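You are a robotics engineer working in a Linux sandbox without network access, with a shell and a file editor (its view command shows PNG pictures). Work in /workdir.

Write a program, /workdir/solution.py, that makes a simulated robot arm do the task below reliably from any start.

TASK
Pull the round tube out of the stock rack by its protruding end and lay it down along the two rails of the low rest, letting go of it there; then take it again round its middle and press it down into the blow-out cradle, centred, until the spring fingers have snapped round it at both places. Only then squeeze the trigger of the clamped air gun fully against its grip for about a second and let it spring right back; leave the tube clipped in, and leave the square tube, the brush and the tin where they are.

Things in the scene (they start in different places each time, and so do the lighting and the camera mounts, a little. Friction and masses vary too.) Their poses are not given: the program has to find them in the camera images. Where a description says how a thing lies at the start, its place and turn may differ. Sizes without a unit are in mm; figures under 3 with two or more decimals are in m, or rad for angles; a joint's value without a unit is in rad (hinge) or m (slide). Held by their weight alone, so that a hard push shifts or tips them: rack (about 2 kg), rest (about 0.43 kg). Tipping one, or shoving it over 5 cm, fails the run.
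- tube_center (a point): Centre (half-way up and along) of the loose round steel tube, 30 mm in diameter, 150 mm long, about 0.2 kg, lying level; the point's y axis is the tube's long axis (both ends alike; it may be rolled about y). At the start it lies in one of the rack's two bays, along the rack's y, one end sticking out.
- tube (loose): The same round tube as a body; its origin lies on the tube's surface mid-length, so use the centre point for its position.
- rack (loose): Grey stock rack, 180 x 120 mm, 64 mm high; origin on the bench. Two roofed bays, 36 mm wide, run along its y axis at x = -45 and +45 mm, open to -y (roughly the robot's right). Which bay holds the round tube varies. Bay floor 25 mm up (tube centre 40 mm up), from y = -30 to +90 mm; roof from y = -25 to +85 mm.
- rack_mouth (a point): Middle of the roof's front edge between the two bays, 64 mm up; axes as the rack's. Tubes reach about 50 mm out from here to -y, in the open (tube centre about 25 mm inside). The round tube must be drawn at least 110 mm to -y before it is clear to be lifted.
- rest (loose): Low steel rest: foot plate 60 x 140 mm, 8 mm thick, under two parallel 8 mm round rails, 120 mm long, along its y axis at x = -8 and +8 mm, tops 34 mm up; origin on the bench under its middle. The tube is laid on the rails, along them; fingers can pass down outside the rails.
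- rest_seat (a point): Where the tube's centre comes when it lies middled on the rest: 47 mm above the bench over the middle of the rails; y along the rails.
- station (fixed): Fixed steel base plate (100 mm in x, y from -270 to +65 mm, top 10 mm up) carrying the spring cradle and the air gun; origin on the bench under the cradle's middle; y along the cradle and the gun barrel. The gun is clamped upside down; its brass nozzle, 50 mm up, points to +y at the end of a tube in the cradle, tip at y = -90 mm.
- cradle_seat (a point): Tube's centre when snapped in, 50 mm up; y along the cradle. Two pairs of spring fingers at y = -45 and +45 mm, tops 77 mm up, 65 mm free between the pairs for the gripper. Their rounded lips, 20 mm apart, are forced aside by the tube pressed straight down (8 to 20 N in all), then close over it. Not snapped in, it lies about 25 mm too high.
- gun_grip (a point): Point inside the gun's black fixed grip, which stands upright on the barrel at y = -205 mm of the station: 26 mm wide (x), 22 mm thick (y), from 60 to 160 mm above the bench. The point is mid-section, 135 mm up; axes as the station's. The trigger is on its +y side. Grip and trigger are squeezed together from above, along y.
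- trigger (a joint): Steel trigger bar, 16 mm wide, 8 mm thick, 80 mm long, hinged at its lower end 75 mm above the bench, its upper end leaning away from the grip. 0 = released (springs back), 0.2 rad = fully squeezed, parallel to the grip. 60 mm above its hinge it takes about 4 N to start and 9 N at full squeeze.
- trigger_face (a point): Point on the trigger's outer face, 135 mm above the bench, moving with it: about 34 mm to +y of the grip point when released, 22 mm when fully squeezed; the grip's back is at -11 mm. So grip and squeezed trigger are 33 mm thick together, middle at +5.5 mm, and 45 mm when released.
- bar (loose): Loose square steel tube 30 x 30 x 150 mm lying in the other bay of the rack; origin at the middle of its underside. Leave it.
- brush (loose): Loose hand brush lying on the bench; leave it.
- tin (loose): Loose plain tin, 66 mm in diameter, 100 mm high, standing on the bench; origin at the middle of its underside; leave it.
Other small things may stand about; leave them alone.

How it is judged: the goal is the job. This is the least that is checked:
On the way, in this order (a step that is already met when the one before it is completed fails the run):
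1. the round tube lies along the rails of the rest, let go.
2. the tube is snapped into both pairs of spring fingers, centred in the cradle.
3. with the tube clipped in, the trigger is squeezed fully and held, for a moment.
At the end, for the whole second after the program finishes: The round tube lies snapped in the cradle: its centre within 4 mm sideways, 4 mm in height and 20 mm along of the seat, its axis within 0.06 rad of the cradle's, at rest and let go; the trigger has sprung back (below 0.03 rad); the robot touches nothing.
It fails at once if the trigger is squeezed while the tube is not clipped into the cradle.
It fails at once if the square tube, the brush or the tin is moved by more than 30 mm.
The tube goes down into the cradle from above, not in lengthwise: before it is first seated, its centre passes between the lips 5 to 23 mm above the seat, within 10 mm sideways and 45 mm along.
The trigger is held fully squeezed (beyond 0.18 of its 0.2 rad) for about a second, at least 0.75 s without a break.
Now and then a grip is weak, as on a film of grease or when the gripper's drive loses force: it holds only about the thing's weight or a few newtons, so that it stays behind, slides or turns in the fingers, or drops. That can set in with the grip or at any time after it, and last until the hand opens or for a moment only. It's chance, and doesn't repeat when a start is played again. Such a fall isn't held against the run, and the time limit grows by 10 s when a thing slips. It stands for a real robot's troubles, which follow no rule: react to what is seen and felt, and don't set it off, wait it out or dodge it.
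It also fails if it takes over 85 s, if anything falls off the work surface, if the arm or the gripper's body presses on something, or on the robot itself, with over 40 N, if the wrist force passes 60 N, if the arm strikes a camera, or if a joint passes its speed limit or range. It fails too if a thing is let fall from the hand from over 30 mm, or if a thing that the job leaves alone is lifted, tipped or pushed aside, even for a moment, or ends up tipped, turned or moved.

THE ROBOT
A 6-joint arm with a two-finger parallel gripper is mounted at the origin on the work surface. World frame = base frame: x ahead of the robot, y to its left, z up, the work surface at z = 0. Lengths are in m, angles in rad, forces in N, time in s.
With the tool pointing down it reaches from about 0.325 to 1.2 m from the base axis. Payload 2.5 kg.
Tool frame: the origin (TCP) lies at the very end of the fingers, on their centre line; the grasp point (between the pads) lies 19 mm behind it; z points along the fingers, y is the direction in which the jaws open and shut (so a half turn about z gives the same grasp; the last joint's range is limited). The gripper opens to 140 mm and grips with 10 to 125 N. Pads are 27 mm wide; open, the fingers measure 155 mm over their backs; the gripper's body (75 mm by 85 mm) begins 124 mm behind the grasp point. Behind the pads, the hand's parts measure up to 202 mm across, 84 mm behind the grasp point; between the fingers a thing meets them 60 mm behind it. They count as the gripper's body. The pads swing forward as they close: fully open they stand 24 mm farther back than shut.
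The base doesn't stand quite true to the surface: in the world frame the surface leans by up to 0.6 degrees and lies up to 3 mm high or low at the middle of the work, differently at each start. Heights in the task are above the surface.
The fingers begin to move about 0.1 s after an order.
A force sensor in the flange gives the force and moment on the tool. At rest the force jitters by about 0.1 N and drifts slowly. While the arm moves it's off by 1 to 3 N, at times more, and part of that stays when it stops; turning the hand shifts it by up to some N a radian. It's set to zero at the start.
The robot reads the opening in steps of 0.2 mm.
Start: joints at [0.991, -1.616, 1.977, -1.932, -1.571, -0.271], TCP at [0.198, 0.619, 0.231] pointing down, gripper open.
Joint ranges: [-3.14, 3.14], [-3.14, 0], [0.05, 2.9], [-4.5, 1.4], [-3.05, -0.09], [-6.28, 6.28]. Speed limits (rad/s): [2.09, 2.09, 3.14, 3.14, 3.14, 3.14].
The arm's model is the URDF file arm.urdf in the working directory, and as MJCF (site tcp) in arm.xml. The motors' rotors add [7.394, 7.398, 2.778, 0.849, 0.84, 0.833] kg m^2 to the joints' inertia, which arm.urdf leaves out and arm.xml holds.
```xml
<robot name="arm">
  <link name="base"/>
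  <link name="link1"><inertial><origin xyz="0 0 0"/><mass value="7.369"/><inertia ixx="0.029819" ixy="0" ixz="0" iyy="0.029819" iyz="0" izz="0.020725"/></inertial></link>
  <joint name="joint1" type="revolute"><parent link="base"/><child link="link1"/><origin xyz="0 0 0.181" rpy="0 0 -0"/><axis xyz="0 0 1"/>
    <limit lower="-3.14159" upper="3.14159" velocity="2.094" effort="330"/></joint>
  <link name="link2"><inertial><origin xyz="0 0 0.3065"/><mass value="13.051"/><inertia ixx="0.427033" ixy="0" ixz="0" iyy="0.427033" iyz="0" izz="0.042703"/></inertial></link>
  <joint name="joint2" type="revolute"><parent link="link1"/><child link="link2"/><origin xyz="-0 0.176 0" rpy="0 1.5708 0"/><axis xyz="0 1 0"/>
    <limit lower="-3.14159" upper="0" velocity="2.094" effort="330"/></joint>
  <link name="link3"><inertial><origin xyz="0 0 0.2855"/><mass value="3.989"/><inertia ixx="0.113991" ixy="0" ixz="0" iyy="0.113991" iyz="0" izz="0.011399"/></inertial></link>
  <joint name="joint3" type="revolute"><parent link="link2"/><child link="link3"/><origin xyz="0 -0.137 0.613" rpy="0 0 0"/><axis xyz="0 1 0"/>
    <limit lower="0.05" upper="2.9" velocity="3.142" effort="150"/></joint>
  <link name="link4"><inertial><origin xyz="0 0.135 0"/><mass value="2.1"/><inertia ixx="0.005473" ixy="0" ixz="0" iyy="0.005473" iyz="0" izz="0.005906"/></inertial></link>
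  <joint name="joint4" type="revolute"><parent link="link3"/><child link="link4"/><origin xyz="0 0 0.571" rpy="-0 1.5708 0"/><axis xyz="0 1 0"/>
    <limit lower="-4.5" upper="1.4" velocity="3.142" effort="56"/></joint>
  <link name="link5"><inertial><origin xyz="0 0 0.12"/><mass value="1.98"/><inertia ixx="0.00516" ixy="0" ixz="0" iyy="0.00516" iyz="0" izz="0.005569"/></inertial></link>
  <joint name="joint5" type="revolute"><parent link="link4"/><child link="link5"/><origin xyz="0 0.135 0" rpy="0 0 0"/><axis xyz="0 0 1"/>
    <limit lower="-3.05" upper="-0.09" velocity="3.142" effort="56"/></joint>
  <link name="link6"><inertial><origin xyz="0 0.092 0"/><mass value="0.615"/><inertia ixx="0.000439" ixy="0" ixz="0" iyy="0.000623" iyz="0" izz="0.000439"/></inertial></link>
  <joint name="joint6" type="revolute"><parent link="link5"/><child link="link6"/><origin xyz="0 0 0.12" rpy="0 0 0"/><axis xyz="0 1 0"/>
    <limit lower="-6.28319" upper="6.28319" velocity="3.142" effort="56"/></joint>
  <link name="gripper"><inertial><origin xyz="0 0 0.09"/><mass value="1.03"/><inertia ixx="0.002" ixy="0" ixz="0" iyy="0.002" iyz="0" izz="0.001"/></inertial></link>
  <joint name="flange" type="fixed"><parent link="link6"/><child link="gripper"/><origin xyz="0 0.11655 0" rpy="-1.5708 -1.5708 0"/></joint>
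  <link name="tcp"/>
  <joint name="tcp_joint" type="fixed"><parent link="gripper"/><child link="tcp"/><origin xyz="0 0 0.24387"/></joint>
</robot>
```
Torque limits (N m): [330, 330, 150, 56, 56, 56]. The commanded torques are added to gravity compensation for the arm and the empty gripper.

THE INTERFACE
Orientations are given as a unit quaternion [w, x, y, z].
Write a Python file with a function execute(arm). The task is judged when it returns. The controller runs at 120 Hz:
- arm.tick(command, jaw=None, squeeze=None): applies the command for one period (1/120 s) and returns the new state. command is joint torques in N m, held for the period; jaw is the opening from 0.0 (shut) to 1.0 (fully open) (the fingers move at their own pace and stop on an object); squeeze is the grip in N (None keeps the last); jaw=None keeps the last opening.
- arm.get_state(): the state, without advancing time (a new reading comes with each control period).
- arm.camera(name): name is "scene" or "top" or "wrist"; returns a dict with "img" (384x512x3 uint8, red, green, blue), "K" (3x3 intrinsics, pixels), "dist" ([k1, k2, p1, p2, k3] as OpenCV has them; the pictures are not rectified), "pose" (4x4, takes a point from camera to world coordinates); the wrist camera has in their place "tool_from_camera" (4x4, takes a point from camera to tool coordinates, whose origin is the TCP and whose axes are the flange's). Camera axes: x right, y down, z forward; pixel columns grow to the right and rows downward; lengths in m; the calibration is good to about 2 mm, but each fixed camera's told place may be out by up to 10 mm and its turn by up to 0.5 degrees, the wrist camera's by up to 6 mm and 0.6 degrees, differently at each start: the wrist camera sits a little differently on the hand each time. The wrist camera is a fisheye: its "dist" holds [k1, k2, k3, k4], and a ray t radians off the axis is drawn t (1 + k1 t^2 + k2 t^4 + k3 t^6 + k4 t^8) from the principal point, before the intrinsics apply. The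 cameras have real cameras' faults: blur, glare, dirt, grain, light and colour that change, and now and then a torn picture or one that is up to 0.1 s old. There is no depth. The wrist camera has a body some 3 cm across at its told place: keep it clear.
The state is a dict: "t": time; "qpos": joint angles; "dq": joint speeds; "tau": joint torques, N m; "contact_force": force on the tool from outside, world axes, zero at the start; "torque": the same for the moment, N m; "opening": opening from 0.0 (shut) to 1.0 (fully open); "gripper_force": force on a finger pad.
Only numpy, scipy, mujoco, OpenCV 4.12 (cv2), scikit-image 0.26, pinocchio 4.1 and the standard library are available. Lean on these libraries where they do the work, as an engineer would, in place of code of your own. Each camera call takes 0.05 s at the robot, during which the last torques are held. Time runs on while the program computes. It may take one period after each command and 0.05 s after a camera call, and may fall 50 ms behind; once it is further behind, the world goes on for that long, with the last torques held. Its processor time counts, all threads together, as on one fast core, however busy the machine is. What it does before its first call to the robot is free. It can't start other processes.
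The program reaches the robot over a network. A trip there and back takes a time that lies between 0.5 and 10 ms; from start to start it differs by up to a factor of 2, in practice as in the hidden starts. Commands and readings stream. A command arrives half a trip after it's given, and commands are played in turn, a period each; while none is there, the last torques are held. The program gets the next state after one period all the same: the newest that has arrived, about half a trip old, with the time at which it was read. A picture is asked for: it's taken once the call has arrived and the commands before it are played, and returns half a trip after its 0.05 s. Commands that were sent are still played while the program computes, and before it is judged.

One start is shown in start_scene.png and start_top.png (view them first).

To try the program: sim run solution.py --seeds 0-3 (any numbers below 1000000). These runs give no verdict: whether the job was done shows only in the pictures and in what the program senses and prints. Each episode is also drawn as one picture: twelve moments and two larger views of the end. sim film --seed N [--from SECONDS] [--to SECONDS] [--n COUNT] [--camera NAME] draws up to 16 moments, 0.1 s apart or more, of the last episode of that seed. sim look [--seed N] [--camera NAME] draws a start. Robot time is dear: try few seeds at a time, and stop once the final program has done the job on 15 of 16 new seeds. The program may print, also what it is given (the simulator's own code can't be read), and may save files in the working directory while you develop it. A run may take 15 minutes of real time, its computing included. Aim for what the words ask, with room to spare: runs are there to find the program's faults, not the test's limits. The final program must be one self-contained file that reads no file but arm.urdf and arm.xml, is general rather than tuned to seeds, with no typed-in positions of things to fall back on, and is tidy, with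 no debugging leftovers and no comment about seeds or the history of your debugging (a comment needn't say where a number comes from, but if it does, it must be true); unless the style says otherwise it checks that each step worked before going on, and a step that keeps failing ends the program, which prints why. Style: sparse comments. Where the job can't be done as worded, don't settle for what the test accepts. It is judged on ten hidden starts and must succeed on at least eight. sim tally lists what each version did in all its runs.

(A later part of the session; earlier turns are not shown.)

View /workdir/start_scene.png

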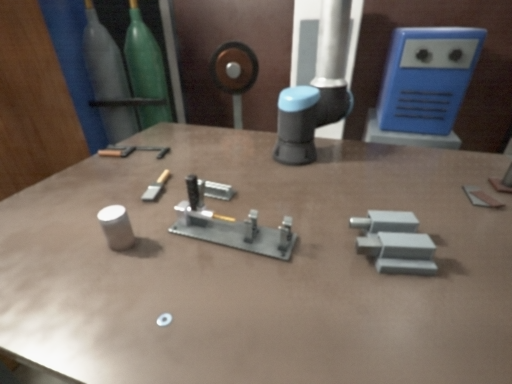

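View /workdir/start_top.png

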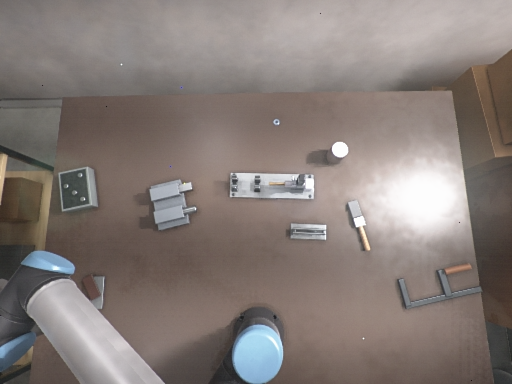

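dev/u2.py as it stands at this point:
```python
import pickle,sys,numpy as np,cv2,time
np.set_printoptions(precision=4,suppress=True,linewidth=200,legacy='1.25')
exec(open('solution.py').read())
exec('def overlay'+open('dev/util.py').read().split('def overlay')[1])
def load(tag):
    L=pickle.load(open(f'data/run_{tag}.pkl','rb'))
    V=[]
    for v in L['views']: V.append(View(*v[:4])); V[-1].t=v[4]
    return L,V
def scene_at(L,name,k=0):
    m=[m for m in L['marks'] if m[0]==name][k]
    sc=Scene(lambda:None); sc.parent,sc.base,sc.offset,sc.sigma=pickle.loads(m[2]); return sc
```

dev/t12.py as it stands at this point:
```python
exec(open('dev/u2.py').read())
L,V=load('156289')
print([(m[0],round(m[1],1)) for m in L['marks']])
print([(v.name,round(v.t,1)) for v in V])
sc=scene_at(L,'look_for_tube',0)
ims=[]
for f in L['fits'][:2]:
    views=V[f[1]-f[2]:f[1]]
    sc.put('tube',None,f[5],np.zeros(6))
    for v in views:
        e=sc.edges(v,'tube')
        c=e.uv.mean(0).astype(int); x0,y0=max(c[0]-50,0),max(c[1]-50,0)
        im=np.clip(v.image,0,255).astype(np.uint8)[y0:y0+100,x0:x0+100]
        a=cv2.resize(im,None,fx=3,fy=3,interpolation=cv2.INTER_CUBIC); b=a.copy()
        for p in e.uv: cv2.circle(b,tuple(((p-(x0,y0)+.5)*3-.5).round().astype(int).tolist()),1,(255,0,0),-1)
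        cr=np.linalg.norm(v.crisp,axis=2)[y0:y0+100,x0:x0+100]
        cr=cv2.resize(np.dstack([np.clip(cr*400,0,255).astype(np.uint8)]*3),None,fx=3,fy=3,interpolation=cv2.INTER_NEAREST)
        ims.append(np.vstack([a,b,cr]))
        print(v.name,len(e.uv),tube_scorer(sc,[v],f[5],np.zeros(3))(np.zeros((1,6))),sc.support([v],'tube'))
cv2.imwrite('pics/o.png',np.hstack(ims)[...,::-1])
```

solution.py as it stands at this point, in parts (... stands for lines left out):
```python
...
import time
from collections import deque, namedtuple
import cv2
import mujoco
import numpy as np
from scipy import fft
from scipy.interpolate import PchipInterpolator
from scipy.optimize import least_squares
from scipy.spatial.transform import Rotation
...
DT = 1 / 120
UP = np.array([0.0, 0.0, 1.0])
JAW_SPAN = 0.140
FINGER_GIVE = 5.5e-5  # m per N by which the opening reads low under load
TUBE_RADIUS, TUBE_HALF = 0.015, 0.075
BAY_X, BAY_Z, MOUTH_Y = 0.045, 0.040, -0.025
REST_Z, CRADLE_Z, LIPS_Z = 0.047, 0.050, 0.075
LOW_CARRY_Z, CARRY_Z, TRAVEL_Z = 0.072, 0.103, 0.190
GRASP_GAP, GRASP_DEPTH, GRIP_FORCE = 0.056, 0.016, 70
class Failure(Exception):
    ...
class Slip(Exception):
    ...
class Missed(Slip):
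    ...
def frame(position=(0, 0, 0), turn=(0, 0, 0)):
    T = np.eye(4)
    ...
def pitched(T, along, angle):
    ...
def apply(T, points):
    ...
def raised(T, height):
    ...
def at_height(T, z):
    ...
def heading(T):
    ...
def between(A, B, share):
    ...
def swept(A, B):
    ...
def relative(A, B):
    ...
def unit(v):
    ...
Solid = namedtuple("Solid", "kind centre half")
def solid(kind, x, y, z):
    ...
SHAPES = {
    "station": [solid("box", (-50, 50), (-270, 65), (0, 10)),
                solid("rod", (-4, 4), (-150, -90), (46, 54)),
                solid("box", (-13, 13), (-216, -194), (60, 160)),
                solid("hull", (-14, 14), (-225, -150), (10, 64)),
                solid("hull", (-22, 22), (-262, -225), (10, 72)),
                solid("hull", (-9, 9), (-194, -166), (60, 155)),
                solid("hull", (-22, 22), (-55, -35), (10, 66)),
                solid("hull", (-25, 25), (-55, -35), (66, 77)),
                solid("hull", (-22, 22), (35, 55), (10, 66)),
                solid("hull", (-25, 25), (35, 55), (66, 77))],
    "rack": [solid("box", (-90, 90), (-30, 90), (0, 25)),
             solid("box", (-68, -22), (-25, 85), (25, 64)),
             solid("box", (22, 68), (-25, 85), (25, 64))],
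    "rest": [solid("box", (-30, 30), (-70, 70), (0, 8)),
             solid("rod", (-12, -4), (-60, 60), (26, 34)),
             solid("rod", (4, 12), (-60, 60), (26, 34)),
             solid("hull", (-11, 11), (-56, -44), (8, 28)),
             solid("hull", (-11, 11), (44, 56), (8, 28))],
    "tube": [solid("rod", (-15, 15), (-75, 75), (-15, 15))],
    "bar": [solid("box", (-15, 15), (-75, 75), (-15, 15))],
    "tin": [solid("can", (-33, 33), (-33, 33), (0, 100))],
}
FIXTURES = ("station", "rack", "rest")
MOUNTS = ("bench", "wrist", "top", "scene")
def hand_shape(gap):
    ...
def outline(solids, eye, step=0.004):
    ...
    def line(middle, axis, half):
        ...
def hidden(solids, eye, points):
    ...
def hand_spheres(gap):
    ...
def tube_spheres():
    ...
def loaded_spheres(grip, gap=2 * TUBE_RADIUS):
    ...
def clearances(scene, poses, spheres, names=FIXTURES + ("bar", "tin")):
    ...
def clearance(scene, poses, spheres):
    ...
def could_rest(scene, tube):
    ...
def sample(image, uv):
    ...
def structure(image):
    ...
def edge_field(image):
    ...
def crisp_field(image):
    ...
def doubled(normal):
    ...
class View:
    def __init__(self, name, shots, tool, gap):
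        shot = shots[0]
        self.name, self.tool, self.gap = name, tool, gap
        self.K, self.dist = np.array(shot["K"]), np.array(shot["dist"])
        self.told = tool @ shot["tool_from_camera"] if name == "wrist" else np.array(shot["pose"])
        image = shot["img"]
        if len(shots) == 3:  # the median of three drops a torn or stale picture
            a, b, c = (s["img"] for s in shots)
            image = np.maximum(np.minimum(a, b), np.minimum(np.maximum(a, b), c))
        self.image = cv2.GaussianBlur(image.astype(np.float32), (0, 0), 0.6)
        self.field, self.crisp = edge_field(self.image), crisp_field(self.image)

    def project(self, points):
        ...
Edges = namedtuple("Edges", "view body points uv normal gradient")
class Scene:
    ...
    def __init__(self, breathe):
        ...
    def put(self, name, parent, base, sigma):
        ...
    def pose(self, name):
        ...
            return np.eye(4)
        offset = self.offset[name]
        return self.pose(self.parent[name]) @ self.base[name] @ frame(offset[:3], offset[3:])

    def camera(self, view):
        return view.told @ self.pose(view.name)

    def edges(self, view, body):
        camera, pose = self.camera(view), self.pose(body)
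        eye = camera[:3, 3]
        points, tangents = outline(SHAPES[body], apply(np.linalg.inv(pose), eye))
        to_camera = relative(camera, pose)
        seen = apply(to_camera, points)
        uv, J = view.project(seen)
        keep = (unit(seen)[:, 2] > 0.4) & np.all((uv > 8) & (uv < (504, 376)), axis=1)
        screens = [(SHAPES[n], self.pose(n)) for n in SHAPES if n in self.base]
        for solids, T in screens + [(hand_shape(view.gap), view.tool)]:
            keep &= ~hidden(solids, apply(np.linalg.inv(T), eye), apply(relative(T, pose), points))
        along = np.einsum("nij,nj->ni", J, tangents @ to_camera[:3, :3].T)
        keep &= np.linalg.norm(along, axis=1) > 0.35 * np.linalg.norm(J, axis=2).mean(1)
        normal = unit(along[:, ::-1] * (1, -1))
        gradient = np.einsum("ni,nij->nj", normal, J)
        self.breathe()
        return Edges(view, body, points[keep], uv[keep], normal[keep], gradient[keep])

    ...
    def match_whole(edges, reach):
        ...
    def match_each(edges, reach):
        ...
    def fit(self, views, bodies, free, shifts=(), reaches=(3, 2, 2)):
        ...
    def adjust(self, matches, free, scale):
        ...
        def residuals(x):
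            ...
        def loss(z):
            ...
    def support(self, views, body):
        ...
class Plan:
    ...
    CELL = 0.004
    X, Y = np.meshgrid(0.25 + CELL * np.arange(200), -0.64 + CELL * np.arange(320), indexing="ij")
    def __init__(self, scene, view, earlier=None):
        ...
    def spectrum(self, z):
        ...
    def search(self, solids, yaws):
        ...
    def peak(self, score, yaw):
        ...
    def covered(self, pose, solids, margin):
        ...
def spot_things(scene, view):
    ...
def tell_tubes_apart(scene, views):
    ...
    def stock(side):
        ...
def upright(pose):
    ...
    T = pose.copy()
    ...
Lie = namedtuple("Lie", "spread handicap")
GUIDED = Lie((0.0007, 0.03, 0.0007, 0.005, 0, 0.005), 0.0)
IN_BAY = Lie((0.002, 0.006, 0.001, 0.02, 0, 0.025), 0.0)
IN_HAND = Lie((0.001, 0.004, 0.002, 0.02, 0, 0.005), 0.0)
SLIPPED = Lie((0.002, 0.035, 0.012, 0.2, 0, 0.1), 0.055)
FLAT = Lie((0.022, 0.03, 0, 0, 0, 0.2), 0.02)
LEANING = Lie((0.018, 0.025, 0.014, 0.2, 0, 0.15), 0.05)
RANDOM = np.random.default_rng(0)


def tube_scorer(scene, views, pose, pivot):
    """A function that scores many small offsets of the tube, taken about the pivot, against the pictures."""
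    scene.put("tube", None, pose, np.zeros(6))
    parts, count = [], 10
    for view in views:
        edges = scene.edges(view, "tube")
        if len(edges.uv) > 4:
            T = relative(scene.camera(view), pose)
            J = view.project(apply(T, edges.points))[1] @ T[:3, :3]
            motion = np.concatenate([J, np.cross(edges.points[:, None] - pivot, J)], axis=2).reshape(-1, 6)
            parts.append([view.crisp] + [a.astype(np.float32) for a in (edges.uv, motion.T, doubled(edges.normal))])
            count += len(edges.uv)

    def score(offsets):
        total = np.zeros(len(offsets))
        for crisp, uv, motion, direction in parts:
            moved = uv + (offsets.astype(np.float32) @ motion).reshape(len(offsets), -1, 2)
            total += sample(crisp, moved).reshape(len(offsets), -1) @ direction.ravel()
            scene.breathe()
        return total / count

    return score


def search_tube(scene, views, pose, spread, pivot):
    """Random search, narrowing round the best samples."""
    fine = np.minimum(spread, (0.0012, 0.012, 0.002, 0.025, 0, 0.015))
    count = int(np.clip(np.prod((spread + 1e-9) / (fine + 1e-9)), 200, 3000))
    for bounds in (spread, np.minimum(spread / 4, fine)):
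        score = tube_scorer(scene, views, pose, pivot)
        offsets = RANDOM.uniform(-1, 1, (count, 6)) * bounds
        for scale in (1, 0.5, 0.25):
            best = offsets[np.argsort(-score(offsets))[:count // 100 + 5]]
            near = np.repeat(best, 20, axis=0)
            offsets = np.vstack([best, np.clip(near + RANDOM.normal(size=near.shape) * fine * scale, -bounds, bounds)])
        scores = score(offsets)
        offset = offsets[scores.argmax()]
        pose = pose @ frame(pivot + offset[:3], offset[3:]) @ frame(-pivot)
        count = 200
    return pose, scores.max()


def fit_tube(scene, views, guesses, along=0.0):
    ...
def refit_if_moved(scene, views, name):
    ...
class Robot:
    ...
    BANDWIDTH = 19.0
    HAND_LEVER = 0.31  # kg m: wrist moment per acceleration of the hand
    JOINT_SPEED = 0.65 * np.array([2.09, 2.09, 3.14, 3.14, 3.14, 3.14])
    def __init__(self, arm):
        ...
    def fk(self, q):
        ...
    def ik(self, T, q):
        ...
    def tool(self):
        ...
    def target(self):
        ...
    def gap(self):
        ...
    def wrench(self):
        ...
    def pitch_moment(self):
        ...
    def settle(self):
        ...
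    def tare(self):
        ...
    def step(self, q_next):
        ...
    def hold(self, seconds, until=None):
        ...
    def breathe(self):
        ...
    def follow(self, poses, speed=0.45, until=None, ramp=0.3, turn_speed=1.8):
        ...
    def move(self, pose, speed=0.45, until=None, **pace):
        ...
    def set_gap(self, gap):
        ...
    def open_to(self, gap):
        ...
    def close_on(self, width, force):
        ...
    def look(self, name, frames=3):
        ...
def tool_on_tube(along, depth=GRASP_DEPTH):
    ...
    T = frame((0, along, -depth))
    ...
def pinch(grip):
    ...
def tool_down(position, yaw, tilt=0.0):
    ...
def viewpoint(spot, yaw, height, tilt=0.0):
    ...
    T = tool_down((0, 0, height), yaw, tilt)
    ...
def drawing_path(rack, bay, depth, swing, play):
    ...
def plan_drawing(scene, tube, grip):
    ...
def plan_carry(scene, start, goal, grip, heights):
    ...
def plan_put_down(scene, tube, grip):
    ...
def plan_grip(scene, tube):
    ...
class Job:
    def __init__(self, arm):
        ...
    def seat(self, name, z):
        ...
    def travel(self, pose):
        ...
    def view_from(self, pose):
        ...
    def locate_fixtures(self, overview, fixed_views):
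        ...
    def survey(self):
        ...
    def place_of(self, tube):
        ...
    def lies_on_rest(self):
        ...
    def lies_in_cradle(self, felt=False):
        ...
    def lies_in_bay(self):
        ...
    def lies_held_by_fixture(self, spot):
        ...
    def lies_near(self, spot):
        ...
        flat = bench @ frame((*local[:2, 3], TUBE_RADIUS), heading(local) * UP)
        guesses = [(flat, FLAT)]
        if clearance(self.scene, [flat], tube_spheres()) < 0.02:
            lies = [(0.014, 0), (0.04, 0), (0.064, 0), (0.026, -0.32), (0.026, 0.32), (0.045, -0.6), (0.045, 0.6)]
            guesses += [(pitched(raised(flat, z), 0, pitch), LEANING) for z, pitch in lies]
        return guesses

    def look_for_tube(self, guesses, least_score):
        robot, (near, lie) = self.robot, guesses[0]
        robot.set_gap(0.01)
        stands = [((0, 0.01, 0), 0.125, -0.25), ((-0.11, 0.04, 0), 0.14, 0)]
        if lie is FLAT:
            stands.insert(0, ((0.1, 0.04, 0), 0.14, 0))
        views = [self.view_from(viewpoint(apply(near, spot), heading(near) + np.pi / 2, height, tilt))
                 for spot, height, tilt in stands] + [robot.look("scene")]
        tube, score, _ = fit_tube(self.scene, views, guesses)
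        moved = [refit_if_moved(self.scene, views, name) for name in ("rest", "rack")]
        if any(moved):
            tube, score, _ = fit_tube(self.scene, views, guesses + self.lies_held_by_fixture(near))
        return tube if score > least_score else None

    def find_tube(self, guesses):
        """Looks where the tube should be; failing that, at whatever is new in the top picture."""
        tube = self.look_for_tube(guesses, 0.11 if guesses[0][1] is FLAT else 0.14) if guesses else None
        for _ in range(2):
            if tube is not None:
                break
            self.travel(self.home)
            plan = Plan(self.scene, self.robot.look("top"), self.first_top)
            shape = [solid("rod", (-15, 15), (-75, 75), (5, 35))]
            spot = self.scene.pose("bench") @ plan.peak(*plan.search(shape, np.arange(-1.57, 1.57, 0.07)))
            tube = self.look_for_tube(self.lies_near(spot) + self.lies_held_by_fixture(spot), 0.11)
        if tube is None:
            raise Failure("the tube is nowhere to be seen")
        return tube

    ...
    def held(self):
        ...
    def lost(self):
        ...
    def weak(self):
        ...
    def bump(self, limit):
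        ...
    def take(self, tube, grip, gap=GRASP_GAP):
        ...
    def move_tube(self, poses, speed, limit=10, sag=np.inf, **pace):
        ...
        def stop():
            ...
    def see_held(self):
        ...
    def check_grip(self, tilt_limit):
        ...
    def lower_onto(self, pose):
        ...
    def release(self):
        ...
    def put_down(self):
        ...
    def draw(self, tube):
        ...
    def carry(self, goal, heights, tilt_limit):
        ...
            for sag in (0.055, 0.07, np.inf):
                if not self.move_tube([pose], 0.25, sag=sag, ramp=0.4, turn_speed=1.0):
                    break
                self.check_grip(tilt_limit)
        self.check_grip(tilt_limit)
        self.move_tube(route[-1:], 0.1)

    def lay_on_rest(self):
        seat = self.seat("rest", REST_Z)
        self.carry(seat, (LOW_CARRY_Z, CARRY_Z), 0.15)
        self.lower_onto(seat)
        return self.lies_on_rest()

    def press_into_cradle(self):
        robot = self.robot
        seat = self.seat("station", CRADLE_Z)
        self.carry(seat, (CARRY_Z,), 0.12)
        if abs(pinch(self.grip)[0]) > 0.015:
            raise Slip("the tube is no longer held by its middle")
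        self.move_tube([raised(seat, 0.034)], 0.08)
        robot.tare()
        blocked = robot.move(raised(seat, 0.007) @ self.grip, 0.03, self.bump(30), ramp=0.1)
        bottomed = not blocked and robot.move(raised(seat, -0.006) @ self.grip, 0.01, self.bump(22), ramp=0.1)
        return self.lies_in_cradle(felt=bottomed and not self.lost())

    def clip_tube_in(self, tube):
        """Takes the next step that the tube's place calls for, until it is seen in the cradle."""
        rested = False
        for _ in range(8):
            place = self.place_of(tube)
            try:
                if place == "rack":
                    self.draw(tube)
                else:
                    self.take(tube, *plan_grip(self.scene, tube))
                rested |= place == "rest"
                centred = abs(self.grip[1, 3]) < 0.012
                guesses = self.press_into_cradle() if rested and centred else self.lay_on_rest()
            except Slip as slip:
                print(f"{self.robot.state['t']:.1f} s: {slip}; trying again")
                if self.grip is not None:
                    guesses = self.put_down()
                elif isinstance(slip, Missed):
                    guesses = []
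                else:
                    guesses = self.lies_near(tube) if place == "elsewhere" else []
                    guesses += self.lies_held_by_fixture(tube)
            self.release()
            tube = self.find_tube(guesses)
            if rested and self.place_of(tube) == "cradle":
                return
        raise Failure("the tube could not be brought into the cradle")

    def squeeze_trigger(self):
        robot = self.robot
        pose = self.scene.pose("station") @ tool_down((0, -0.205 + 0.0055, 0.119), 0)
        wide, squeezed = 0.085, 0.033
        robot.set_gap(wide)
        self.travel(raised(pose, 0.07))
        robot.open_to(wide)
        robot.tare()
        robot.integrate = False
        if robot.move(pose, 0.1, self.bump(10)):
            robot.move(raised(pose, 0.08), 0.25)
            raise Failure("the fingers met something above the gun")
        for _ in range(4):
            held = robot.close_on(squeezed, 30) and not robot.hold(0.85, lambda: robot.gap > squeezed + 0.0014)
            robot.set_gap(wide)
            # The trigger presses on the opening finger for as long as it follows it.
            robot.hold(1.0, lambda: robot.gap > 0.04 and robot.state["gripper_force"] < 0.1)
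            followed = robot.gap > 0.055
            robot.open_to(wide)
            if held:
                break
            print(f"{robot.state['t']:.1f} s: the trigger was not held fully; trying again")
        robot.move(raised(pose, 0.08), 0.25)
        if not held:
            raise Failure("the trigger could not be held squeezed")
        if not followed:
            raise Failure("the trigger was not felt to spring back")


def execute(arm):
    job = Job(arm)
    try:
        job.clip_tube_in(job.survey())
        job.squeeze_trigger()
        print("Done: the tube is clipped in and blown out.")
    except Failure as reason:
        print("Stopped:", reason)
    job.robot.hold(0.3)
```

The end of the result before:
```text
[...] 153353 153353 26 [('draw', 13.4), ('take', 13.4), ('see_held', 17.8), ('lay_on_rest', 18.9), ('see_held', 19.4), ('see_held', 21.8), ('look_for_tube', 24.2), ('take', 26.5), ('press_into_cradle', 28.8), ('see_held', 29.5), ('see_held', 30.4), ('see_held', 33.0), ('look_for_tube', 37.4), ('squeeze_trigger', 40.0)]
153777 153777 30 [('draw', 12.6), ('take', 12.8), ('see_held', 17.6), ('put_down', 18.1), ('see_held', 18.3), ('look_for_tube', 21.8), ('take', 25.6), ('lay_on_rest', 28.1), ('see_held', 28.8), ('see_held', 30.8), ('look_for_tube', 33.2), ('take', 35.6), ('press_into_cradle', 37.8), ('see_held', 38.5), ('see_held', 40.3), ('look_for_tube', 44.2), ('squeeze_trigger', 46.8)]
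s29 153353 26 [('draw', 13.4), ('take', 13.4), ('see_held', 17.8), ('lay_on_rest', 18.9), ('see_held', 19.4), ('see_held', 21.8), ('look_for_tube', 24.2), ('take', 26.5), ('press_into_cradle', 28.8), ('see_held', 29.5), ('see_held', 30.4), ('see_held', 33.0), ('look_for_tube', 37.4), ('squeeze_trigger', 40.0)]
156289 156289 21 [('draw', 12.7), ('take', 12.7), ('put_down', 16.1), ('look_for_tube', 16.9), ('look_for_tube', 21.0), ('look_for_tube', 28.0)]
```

```bash
cd /workdir && cat > dev/ds.py <<'EOF'
exec(open('dev/u2.py').read())
class A:
    def get_state(s): return dict(qpos=np.zeros(6))
r=Robot(A())
cases=[]
for tag in ['s14','d2','d11','s8','s11','s0','e2','p9','152367','153387','153942','153402','153353','153777','156289']+sys.argv[1:]:
    L=pickle.load(open(f'data/run_{tag}.pkl','rb')); M=L['marks']; T=L['ticks']
    for i,m in enumerate(M):
        if m[0] not in('look_for_tube','see_held'): continue
        t1=M[i+1][1] if i+1<len(M) else 1e9
        vs=[v for v in L['views'] if m[1]<v[4]<=t1+.01 and v[0]!='top']
        k=[j for j,v in enumerate(vs) if v[0]=='scene']
        if not k: continue
        vs=vs[:k[0]+1]
        nxt=M[min(i+1,len(M)-1)]
        ref=None
        if m[0]=='see_held':
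            ref=vs[0][2]@np.linalg.inv(m[3]); kind='held'
        else:
            kind='look'
            for n in M[i+1:]:
                if n[0]=='squeeze_trigger': kind='seated'; break
                if n[0] in('lay_on_rest','press_into_cradle','move_tube'):
                    q=T[np.searchsorted(T[:,0],n[1]),7:13]; ref=r.fk(q)@np.linalg.inv(n[3]); break
        cases.append(dict(tag=tag,t=m[1],kind=kind,views=vs,scene=(nxt if kind!='held' else m)[2],ref=ref,grip=m[3]))
pickle.dump(cases,open('data/cases.pkl','wb')); print(len(cases))
EOF
python dev/ds.py
cat > dev/u3.py <<'EOF'
exec(open('dev/u2.py').read())
def cases(kinds):
    for c in pickle.load(open('data/cases.pkl','rb')):
        if c['kind'] not in kinds: continue
        sc=Scene(lambda:None); sc.parent,sc.base,sc.offset,sc.sigma=pickle.loads(c['scene'])
        j=Job.__new__(Job); j.scene=sc
        if c['kind']=='seated': c['ref']=j.seat('station',CRADLE_Z)
        if c['ref'] is None: c['ref']=j.lies_in_bay()[6][0]
        c['place']=j.place_of(c['ref'])
        yield c,sc,j,[View(*v[:4]) for v in c['views']]
def crop(sc,v,T,dots=False,size=200,z=2):
    sc.put('tube',None,T,np.zeros(6))
    im=cv2.resize(np.clip(v.image,0,255).astype('u1')[...,::-1],None,fx=z,fy=z,interpolation=cv2.INTER_CUBIC)
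    c=v.project(apply(np.linalg.inv(sc.camera(v)),T[None,:3,3]))[0][0]*z
    if dots:
        for u in sc.edges(v,'tube').uv[::2]: cv2.circle(im,tuple(np.round(((u+.5)*z-.5)*16).astype(int)),8,(0,0,255),-1,cv2.LINE_AA,4)
    return cv2.getRectSubPix(im,(size,size),(float(c[0]),float(c[1])))
EOF
cat > dev/t14.py <<'EOF'
exec(open('dev/u3.py').read())
I=[];seen=set()
for c,sc,j,V in cases(('look','seated')):
    key=('%d'%(abs(V[-1].told[:3,3]).sum()*1e5),c['place'])
    if key in seen: continue
    seen.add(key)
    for v in V[-3:]:
        im=crop(sc,v,c['ref']); cv2.putText(im,c['tag']+' '+c['place'],(2,12),0,.4,(0,255,255)); I.append(im)
tile(I,9,'pics/o.png')
EOF
python dev/t14.py
```

View /workdir/pics/o.png

```text
141
```

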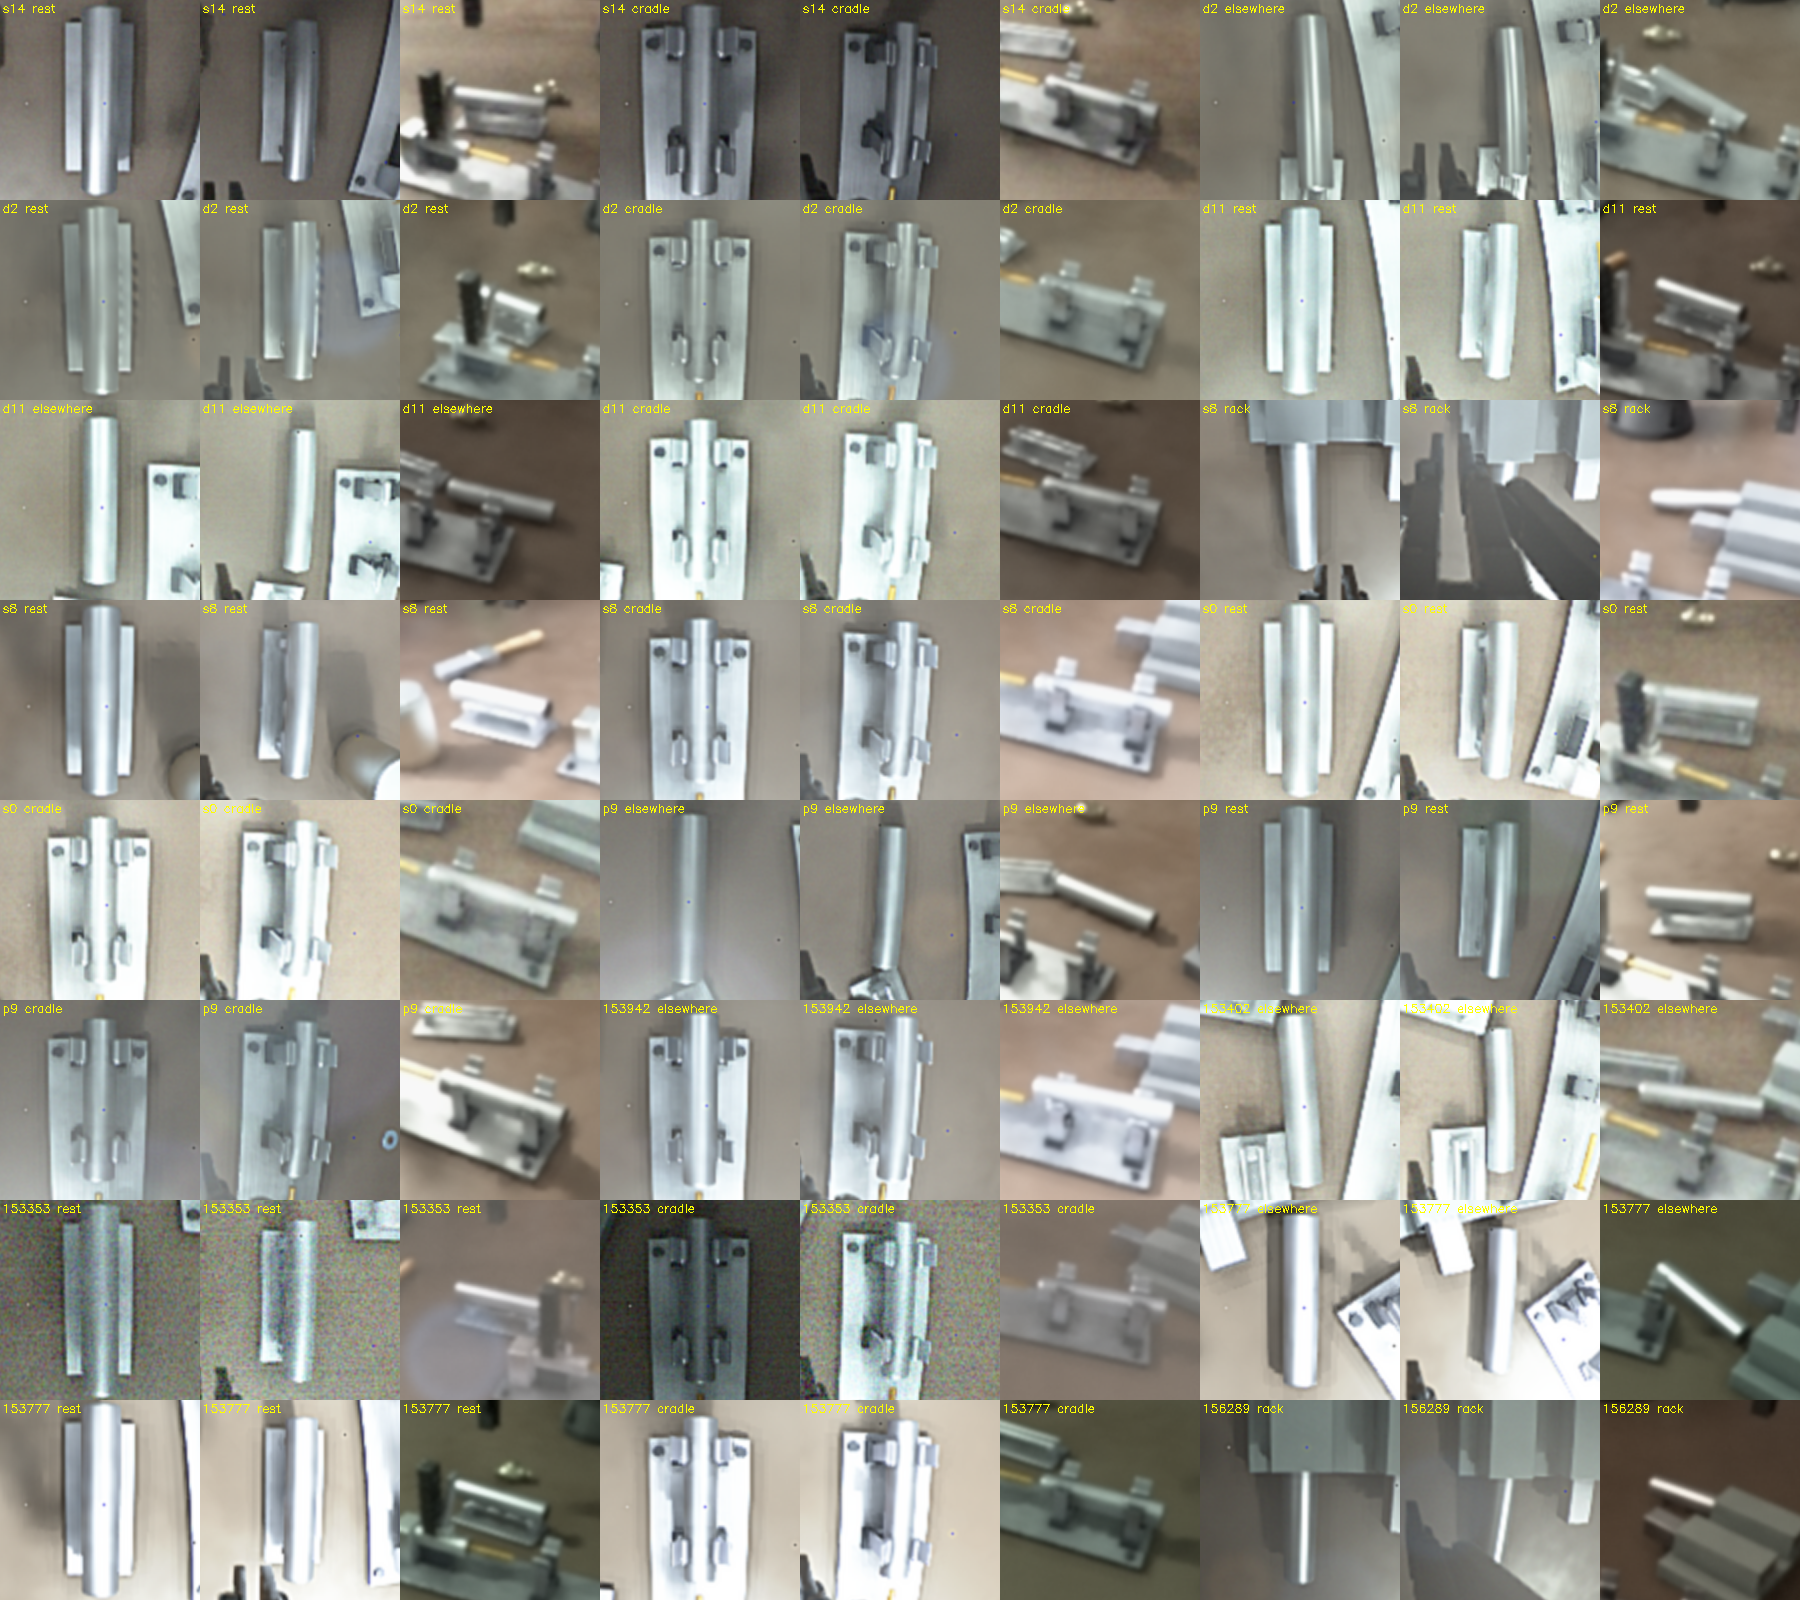

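```bash
cd /workdir && python - <<'EOF'
s=open('solution.py').read()
def rep(a,b):
    global s
    assert s.count(a)==1,a
    s=s.replace(a,b)
rep('''    def edges(self, view, body):
        camera, pose = self.camera(view), self.pose(body)
        eye = camera[:3, 3]
        points, tangents = outline(SHAPES[body], apply(np.linalg.inv(pose), eye))
        to_camera = relative(camera, pose)
        seen = apply(to_camera, points)
        uv, J = view.project(seen)
        keep = (unit(seen)[:, 2] > 0.4) & np.all((uv > 8) & (uv < (504, 376)), axis=1)
        screens = [(SHAPES[n], self.pose(n)) for n in SHAPES if n in self.base]
        for solids, T in screens + [(hand_shape(view.gap), view.tool)]:
            keep &= ~hidden(solids, apply(np.linalg.inv(T), eye), apply(relative(T, pose), points))
        along = np.einsum("nij,nj->ni", J, tangents @ to_camera[:3, :3].T)
''','''    def sight(self, view, pose, points):
        """Pixels of a body's points, their derivatives in camera coordinates, and which points are in sight."""
        camera = self.camera(view)
        seen = apply(relative(camera, pose), points)
        uv, J = view.project(seen)
        keep = (unit(seen)[:, 2] > 0.4) & np.all((uv > 8) & (uv < (504, 376)), axis=1)
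        screens = [(SHAPES[n], self.pose(n)) for n in SHAPES if n in self.base]
        for solids, T in screens + [(hand_shape(view.gap), view.tool)]:
            keep &= ~hidden(solids, relative(T, camera)[:3, 3], apply(relative(T, pose), points))
        return uv, J, keep

    def edges(self, view, body):
        pose = self.pose(body)
        camera = relative(pose, self.camera(view))
        points, tangents = outline(SHAPES[body], camera[:3, 3])
        uv, J, keep = self.sight(view, pose, points)
        along = np.einsum("nij,nj->ni", J, tangents @ camera[:3, :3])
''')
a=s.index('def tube_scorer'); b=s.index('def search_tube')
s=s[:a]+'''def sheen_points(eye):
    """Rows across the tube's near side (flank, middle, middle, flank) and their weights, negative past the ends."""
    along = np.r_[np.linspace(-0.07, 0.07, 11), -0.089, -0.082, 0.082, 0.089]
    a = np.arctan2(eye[2], eye[0]) + np.arcsin([-0.85, -0.2, 0.2, 0.85])
    ring = TUBE_RADIUS * np.c_[np.cos(a), 0 * a, np.sin(a)]
    return ring + along[:, None, None] * (0, 1, 0), np.where(abs(along) < TUBE_HALF, 1.0, -1.0)


def tube_scorer(scene, views, pose, pivot):
    """A function that scores many small offsets of the tube, taken about the pivot, against the pictures.

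    The cues are its outline and the sheen along its middle.
    """
    scene.put("tube", None, pose, np.zeros(6))

    def follower(view, points):
        T = relative(scene.camera(view), pose)
        uv, J = view.project(apply(T, points))
        J = J @ T[:3, :3]
        motion = np.concatenate([J, np.cross(points[:, None] - pivot, J)], axis=2).reshape(-1, 6).T.astype(np.float32)
        return lambda offsets: uv.astype(np.float32) + (offsets @ motion).reshape(len(offsets), -1, 2)

    outlines, sheens = [], []
    for view in views:
        edges = scene.edges(view, "tube")
        if len(edges.uv) > 4:
            outlines.append((view, follower(view, edges.points), doubled(edges.normal).astype(np.float32)))
        rows, weights = sheen_points(relative(pose, scene.camera(view))[:3, 3])
        keep = scene.sight(view, pose, rows.reshape(-1, 3))[2].reshape(-1, 4).all(1)
        if view.name == "wrist" and keep.any():
            sheens.append((view, follower(view, rows[keep].reshape(-1, 3)), weights[keep]))
    outline_count = 10 + sum(len(direction) for *_, direction in outlines)
    sheen_count = 3 + sum(np.sum(weights > 0) for *_, weights in sheens)

    def score(offsets):
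        offsets, total = offsets.astype(np.float32), np.zeros(len(offsets))
        for view, pixels, direction in outlines:
            total += sample(view.crisp, pixels(offsets)).reshape(len(offsets), -1) @ direction.ravel() / outline_count
            scene.breathe()
        for view, pixels, weights in sheens:
            light = sample(view.light, pixels(offsets))
            rise = np.maximum(light[:, 1::4], light[:, 2::4]) - np.maximum(light[:, 0::4], light[:, 3::4])
            total += SHEEN * np.clip(rise / SCALE, 0, 1) @ weights / sheen_count
        return total

    return score


SHEEN, SCALE = 0.15, 0.15


'''+s[b:]
rep('''        self.field, self.crisp = edge_field(self.image), crisp_field(self.image)
''','''        self.field, self.crisp = edge_field(self.image), crisp_field(self.image)
        self.light = cv2.log(cv2.cvtColor(self.image, cv2.COLOR_RGB2GRAY) + 10)
''')
open('solution.py','w').write(s)
EOF
cat > dev/t15.py <<'EOF'
exec(open('dev/u3.py').read())
C=list(cases(('look','seated')))
def err(ref,T):
    R=relative(ref,T); return '%5.1f %5.1f %5.1f %5.2f %5.2f'%(*(R[:3,3]*1e3),R[0,1],R[2,1])
rng=np.random.default_rng(1)
for c,sc,j,V in C:
    ref=c['ref']; near=ref@frame((rng.uniform(-.008,.008),rng.uniform(-.015,.015),0),(0,0,rng.uniform(-.08,.08)))
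    out='%-7s %4.1f %-9s'%(c['tag'],c['t'],c['place'])
    for SHEEN,SCALE in eval(sys.argv[1]):
        G=(j.lies_near(near) if c['place']=='elsewhere' or len(sys.argv)>2 else [])+j.lies_held_by_fixture(ref)
        R=[fit_tube(sc,V,[g]) for g in G]
        R.sort(key=lambda r:-r[1]); best=R[0]
        def far(T):
            D=relative(best[0],T); return np.hypot(D[0,3],D[2,3])>.007 or abs(D[1,3])>.012 or np.hypot(D[0,1],D[2,1])>.1
        sec=[r[1] for r in R if far(r[0])]
        out+=' | %s  %.2f %5.2f'%(err(ref,best[0]),best[1],sec[0] if sec else -1)
    print(out)
EOF
time python dev/t15.py "[(0,.15),(.15,.15),(.25,.15)]" all
```

```text
s14     27.1 rest      |  -0.4  -0.1  -0.6  0.01  0.00  0.27  0.15 |  -0.4   0.3  -0.6  0.01 -0.00  0.40  0.21 |  -0.4   0.2  -0.1  0.00 -0.00  0.48  0.41
s14     39.2 cradle    |  -0.2   0.1  -0.1 -0.00 -0.00  0.25  0.13 |  -0.3   0.3  -0.3 -0.00 -0.00  0.37  0.24 |  -0.3   0.0  -0.0 -0.00  0.00  0.45  0.31
d2      25.0 elsewhere |  10.1  -1.0   9.9 -0.06 -0.06  0.29  0.12 |  10.2  -1.3  10.6 -0.05 -0.08  0.42  0.22 |  10.3  -1.1  10.4 -0.05 -0.08  0.51  0.30
d2      41.6 elsewhere |  -5.5  10.2   0.0 -0.11  0.00  0.27  0.07 |  -5.5   9.6   0.0 -0.10  0.00  0.41  0.17 |  -5.3  10.1   0.0 -0.10  0.00  0.50  0.28
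d2      52.5 elsewhere |  -0.9   0.0   0.0 -0.00  0.00  0.24 -1.00 |  -0.9   0.3   0.0 -0.00  0.00  0.37 -1.00 |  -0.6   0.3   0.0 -0.00  0.00  0.46 -1.00
d2      64.0 rest      |  -0.8  -0.0  -0.0 -0.01 -0.00  0.20  0.18 |  -0.8   0.1  -0.6 -0.01  0.00  0.33  0.26 |  -0.8   0.2  -0.8 -0.00  0.01  0.41  0.26
d2      76.2 cradle    |  -0.1  -0.2   0.4 -0.00 -0.00  0.21  0.12 |   0.1  -0.3   0.0 -0.00  0.00  0.34  0.18 |  -0.0  -0.3   0.0  0.00  0.00  0.42  0.25
d11     23.9 rest      |   0.1   0.0  -0.5  0.00 -0.00  0.32  0.17 |   0.2   0.2   0.1 -0.00 -0.01  0.44  0.32 |   0.2   0.3  -0.2 -0.00 -0.00  0.52  0.21
d11     36.2 elsewhere |   0.2  -0.1   0.0  0.00  0.00  0.30 -1.00 |   0.2   0.1   0.0  0.01  0.00  0.43 -1.00 |   0.1  -0.3   0.0  0.01  0.00  0.52 -1.00
d11     49.0 cradle    |  -0.1   0.8   0.7 -0.00 -0.00  0.23  0.14 |  -0.1   0.8   0.5 -0.00  0.00  0.35  0.22 |  -0.2   0.7   0.4 -0.00  0.00  0.44  0.28
s8      18.1 rack      |  -0.1  -1.2   0.3  0.00  0.00  0.35  0.31 |  -0.1  -1.4   0.3  0.00  0.01  0.46  0.41 |  -0.1  -2.0   0.2  0.00  0.00  0.53  0.49
s8      32.6 rest      |  -0.3   0.0   0.6  0.00 -0.01  0.34  0.13 |  -0.4  -0.1   0.7  0.00  0.00  0.47  0.21 |  -0.5  -0.1   0.7 -0.00  0.00  0.56  0.35
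s8      47.0 cradle    |  -0.2  -0.0   0.8  0.00  0.01  0.26  0.14 |  -0.3  -0.1   0.9 -0.00  0.01  0.38  0.22 |  -0.2   0.2   0.7  0.00  0.00  0.47  0.29
s11     24.4 rest      |   0.3  -0.1  -0.1  0.00 -0.00  0.32  0.15 |   0.3  -0.0  -0.7 -0.00 -0.00  0.44  0.32 |   0.2  -0.1  -0.5 -0.00 -0.00  0.52  0.41
s11     32.5 rest      |   0.0   0.1  -0.6 -0.00 -0.00  0.33  0.18 |   0.1   0.2  -0.2 -0.01 -0.00  0.45  0.33 |   0.2   0.1  -0.0 -0.01  0.00  0.53  0.31
s11     44.6 cradle    |   0.1   0.5  -0.2 -0.00  0.00  0.23  0.14 |   0.2   0.9   0.0  0.00 -0.01  0.35  0.23 |   0.0   0.7   0.5  0.00 -0.00  0.43  0.29
s0      22.7 rest      |   0.0   0.1   0.4  0.00  0.00  0.37  0.16 |   0.0   0.6   0.9  0.00 -0.01  0.48  0.35 |  -0.1   0.7   0.8  0.00 -0.01  0.55  0.42
s0      35.3 cradle    |  -0.3   0.3  -0.0 -0.00  0.00  0.22  0.16 |  -0.3   0.3   0.0 -0.01  0.00  0.34  0.21 |  -0.3   0.4  -0.0 -0.00 -0.00  0.42  0.26
e2      24.4 elsewhere |  -0.1  -0.0   0.0  0.00 -0.00  0.27  0.07 |   0.1  -0.2   0.0 -0.00  0.00  0.41  0.21 |  -0.1  -0.0   0.0 -0.00  0.00  0.49  0.31
e2      36.8 rest      |   0.1  -0.2   0.1 -0.00 -0.01  0.22  0.21 |   0.1  -0.2   0.2 -0.00  0.00  0.34  0.22 |   0.3  -0.0   0.4 -0.00 -0.00  0.42  0.35
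e2      48.1 cradle    |  -0.1  -0.6   0.4  0.00 -0.00  0.22  0.12 |  -0.0  -0.5   0.1 -0.00 -0.00  0.34  0.18 |  -0.0  -0.6   0.2 -0.00  0.00  0.43  0.24
p9      22.9 elsewhere |  -2.5   1.3  -7.6 -0.01 -0.02  0.14  0.05 |  -4.7   1.2  -7.6  0.02 -0.02  0.24  0.09 |  -9.6   0.8  -7.6 -0.00 -0.02  0.34  0.18
p9      28.9 elsewhere |  -3.0   0.9  -7.6 -0.00 -0.02  0.14  0.04 | -10.4   0.8  -7.6  0.00 -0.02  0.24  0.09 |  -5.7   1.0  -7.6  0.02 -0.02  0.33  0.18
p9      42.6 rest      |   0.2   0.2   0.2  0.00 -0.00  0.26  0.24 |   0.0  -0.1  -0.3  0.00 -0.00  0.39  0.20 |   0.1   0.3  -0.1  0.00  0.00  0.48  0.26
p9      53.8 cradle    |  -0.4   1.1  -0.1 -0.00 -0.01  0.20  0.17 |  -0.6   1.2   0.2 -0.00 -0.01  0.33  0.26 |  -0.4   1.2   0.3 -0.00 -0.01  0.40  0.31
152367  20.6 elsewhere |  -0.1   0.0   0.0  0.00  0.00  0.24  0.10 |  -0.3  -0.0   0.0 -0.00 -0.00  0.37  0.21 |  -0.2   0.0   0.0 -0.00 -0.00  0.46  0.28
152367  32.1 rest      |  -0.0  -0.2   0.3  0.00  0.00  0.32  0.13 |  -0.1   0.0   0.2  0.00 -0.00  0.44  0.33 |  -0.1  -0.1   0.4  0.00  0.00  0.52  0.40
152367  43.2 cradle    |  -0.1   0.8   0.4 -0.01  0.00  0.23  0.14 |  -0.1   0.6   0.3 -0.00 -0.00  0.35  0.23 |   0.0   0.8  -0.0 -0.00 -0.00  0.43  0.29
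153387  24.1 elsewhere |   0.1  -0.3  -0.0 -0.00  0.00  0.15  0.03 |  -8.1  -0.2   0.1  0.00 -0.00  0.25  0.09 |  -2.6  -0.2   0.0  0.01 -0.00  0.34  0.19
153387  35.0 rest      |   0.1   0.2  -0.2  0.00  0.01  0.27  0.23 |  -0.0   0.1   0.3  0.00  0.00  0.40  0.19 |   0.0  -0.0   0.0  0.00 -0.00  0.48  0.28
153387  46.0 cradle    |  -0.7   1.3   0.4 -0.00 -0.00  0.20  0.17 |  -0.9   1.2   0.5 -0.01  0.00  0.32  0.26 |  -0.7   1.2   0.6 -0.01 -0.01  0.41  0.31
153942  24.2 rest      |   0.0  -0.2  -0.0 -0.01 -0.00  0.33  0.09 |  -0.0  -0.3   0.0 -0.00 -0.00  0.46  0.20 |  -0.0  -0.0   0.0 -0.00  0.00  0.54  0.23
153942  37.3 elsewhere |  -0.0   0.2   0.0  0.00  0.00  0.19  0.11 |  -0.2   0.3   0.0  0.00  0.00  0.32  0.23 |  -0.1   0.3  -0.0  0.00  0.01  0.40  0.30
153942  46.9 cradle    |  -0.2   0.3   0.9  0.00 -0.00  0.26  0.14 |  -0.2   0.2   0.9 -0.00 -0.00  0.39  0.22 |  -0.2   0.1   0.6  0.00 -0.00  0.47  0.29
153402  22.7 rest      |   0.0  -0.1   0.1 -0.00  0.01  0.35  0.14 |   0.0  -0.1   0.0 -0.00 -0.00  0.47  0.25 |  -0.0   0.4   0.1  0.00 -0.00  0.54  0.43
153402  33.6 elsewhere |  -0.0  -0.2   0.0 -0.00  0.00  0.29  0.06 |   0.2   0.1  -0.0  0.00 -0.00  0.42  0.18 |   0.1  -0.3  -0.0 -0.01  0.00  0.51  0.27
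153402  48.6 cradle    |  -0.1   0.1   0.6 -0.01  0.00  0.22  0.15 |  -0.2   0.1   0.6 -0.01  0.00  0.34  0.22 |  -0.1   0.0   0.2 -0.00  0.00  0.42  0.27
153353  24.2 rest      |  -0.1  -0.2   0.1  0.00  0.01  0.20  0.10 |  -0.1  -0.0   0.1  0.00  0.00  0.33  0.23 |  -0.1   0.1   0.1  0.00  0.00  0.42  0.33
153353  37.4 cradle    |  -0.5  -0.2  -0.4 -0.00 -0.01  0.17  0.09 |  -0.6  -0.3   0.2 -0.00 -0.00  0.29  0.16 |  -0.5  -0.1  -0.0  0.00 -0.00  0.37  0.22
153777  21.8 elsewhere |   0.3   0.0   0.0 -0.00 -0.00  0.26  0.07 |   0.3   0.1   0.0 -0.00 -0.00  0.37  0.15 |   0.7   0.2   0.0 -0.00 -0.00  0.44  0.24
153777  33.2 rest      |   9.7   0.5   1.1  0.01 -0.02  0.26  0.25 |   0.1   0.2  -2.4 -0.00  0.01  0.38  0.29 |   0.3   0.2  -2.9  0.01 -0.00  0.47  0.36
153777  44.2 cradle    |  -0.2   0.2  -0.2  0.00  0.00  0.25  0.11 |  -0.2   0.3  -0.4  0.00  0.00  0.37  0.20 |  -0.2   0.4  -0.3  0.00 -0.00  0.45  0.28
156289  16.9 rack      |  -1.9 -34.1  -7.1 -0.02  0.08  0.11  0.10 |  -0.1 -23.0  -6.0  0.03  0.08  0.21  0.20 |   0.0 -22.7  -5.9  0.03  0.08  0.28  0.27
156289  21.0 rack      |  -2.1 -32.5  -6.9 -0.03  0.08  0.11  0.08 |   0.1  -4.5  -1.8  0.01  0.05  0.21  0.20 |  -0.0  -4.7  -1.9  0.01  0.05  0.30  0.28
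156289  28.0 rack      |  -1.9 -34.1  -7.1 -0.03  0.08  0.11  0.09 |   0.4  -4.5  -1.9  0.01  0.05  0.21  0.20 |   0.5  -4.5  -1.9  0.02  0.04  0.30  0.28

real	1m28.087s
user	4m6.827s
sys	0m16.050s
```

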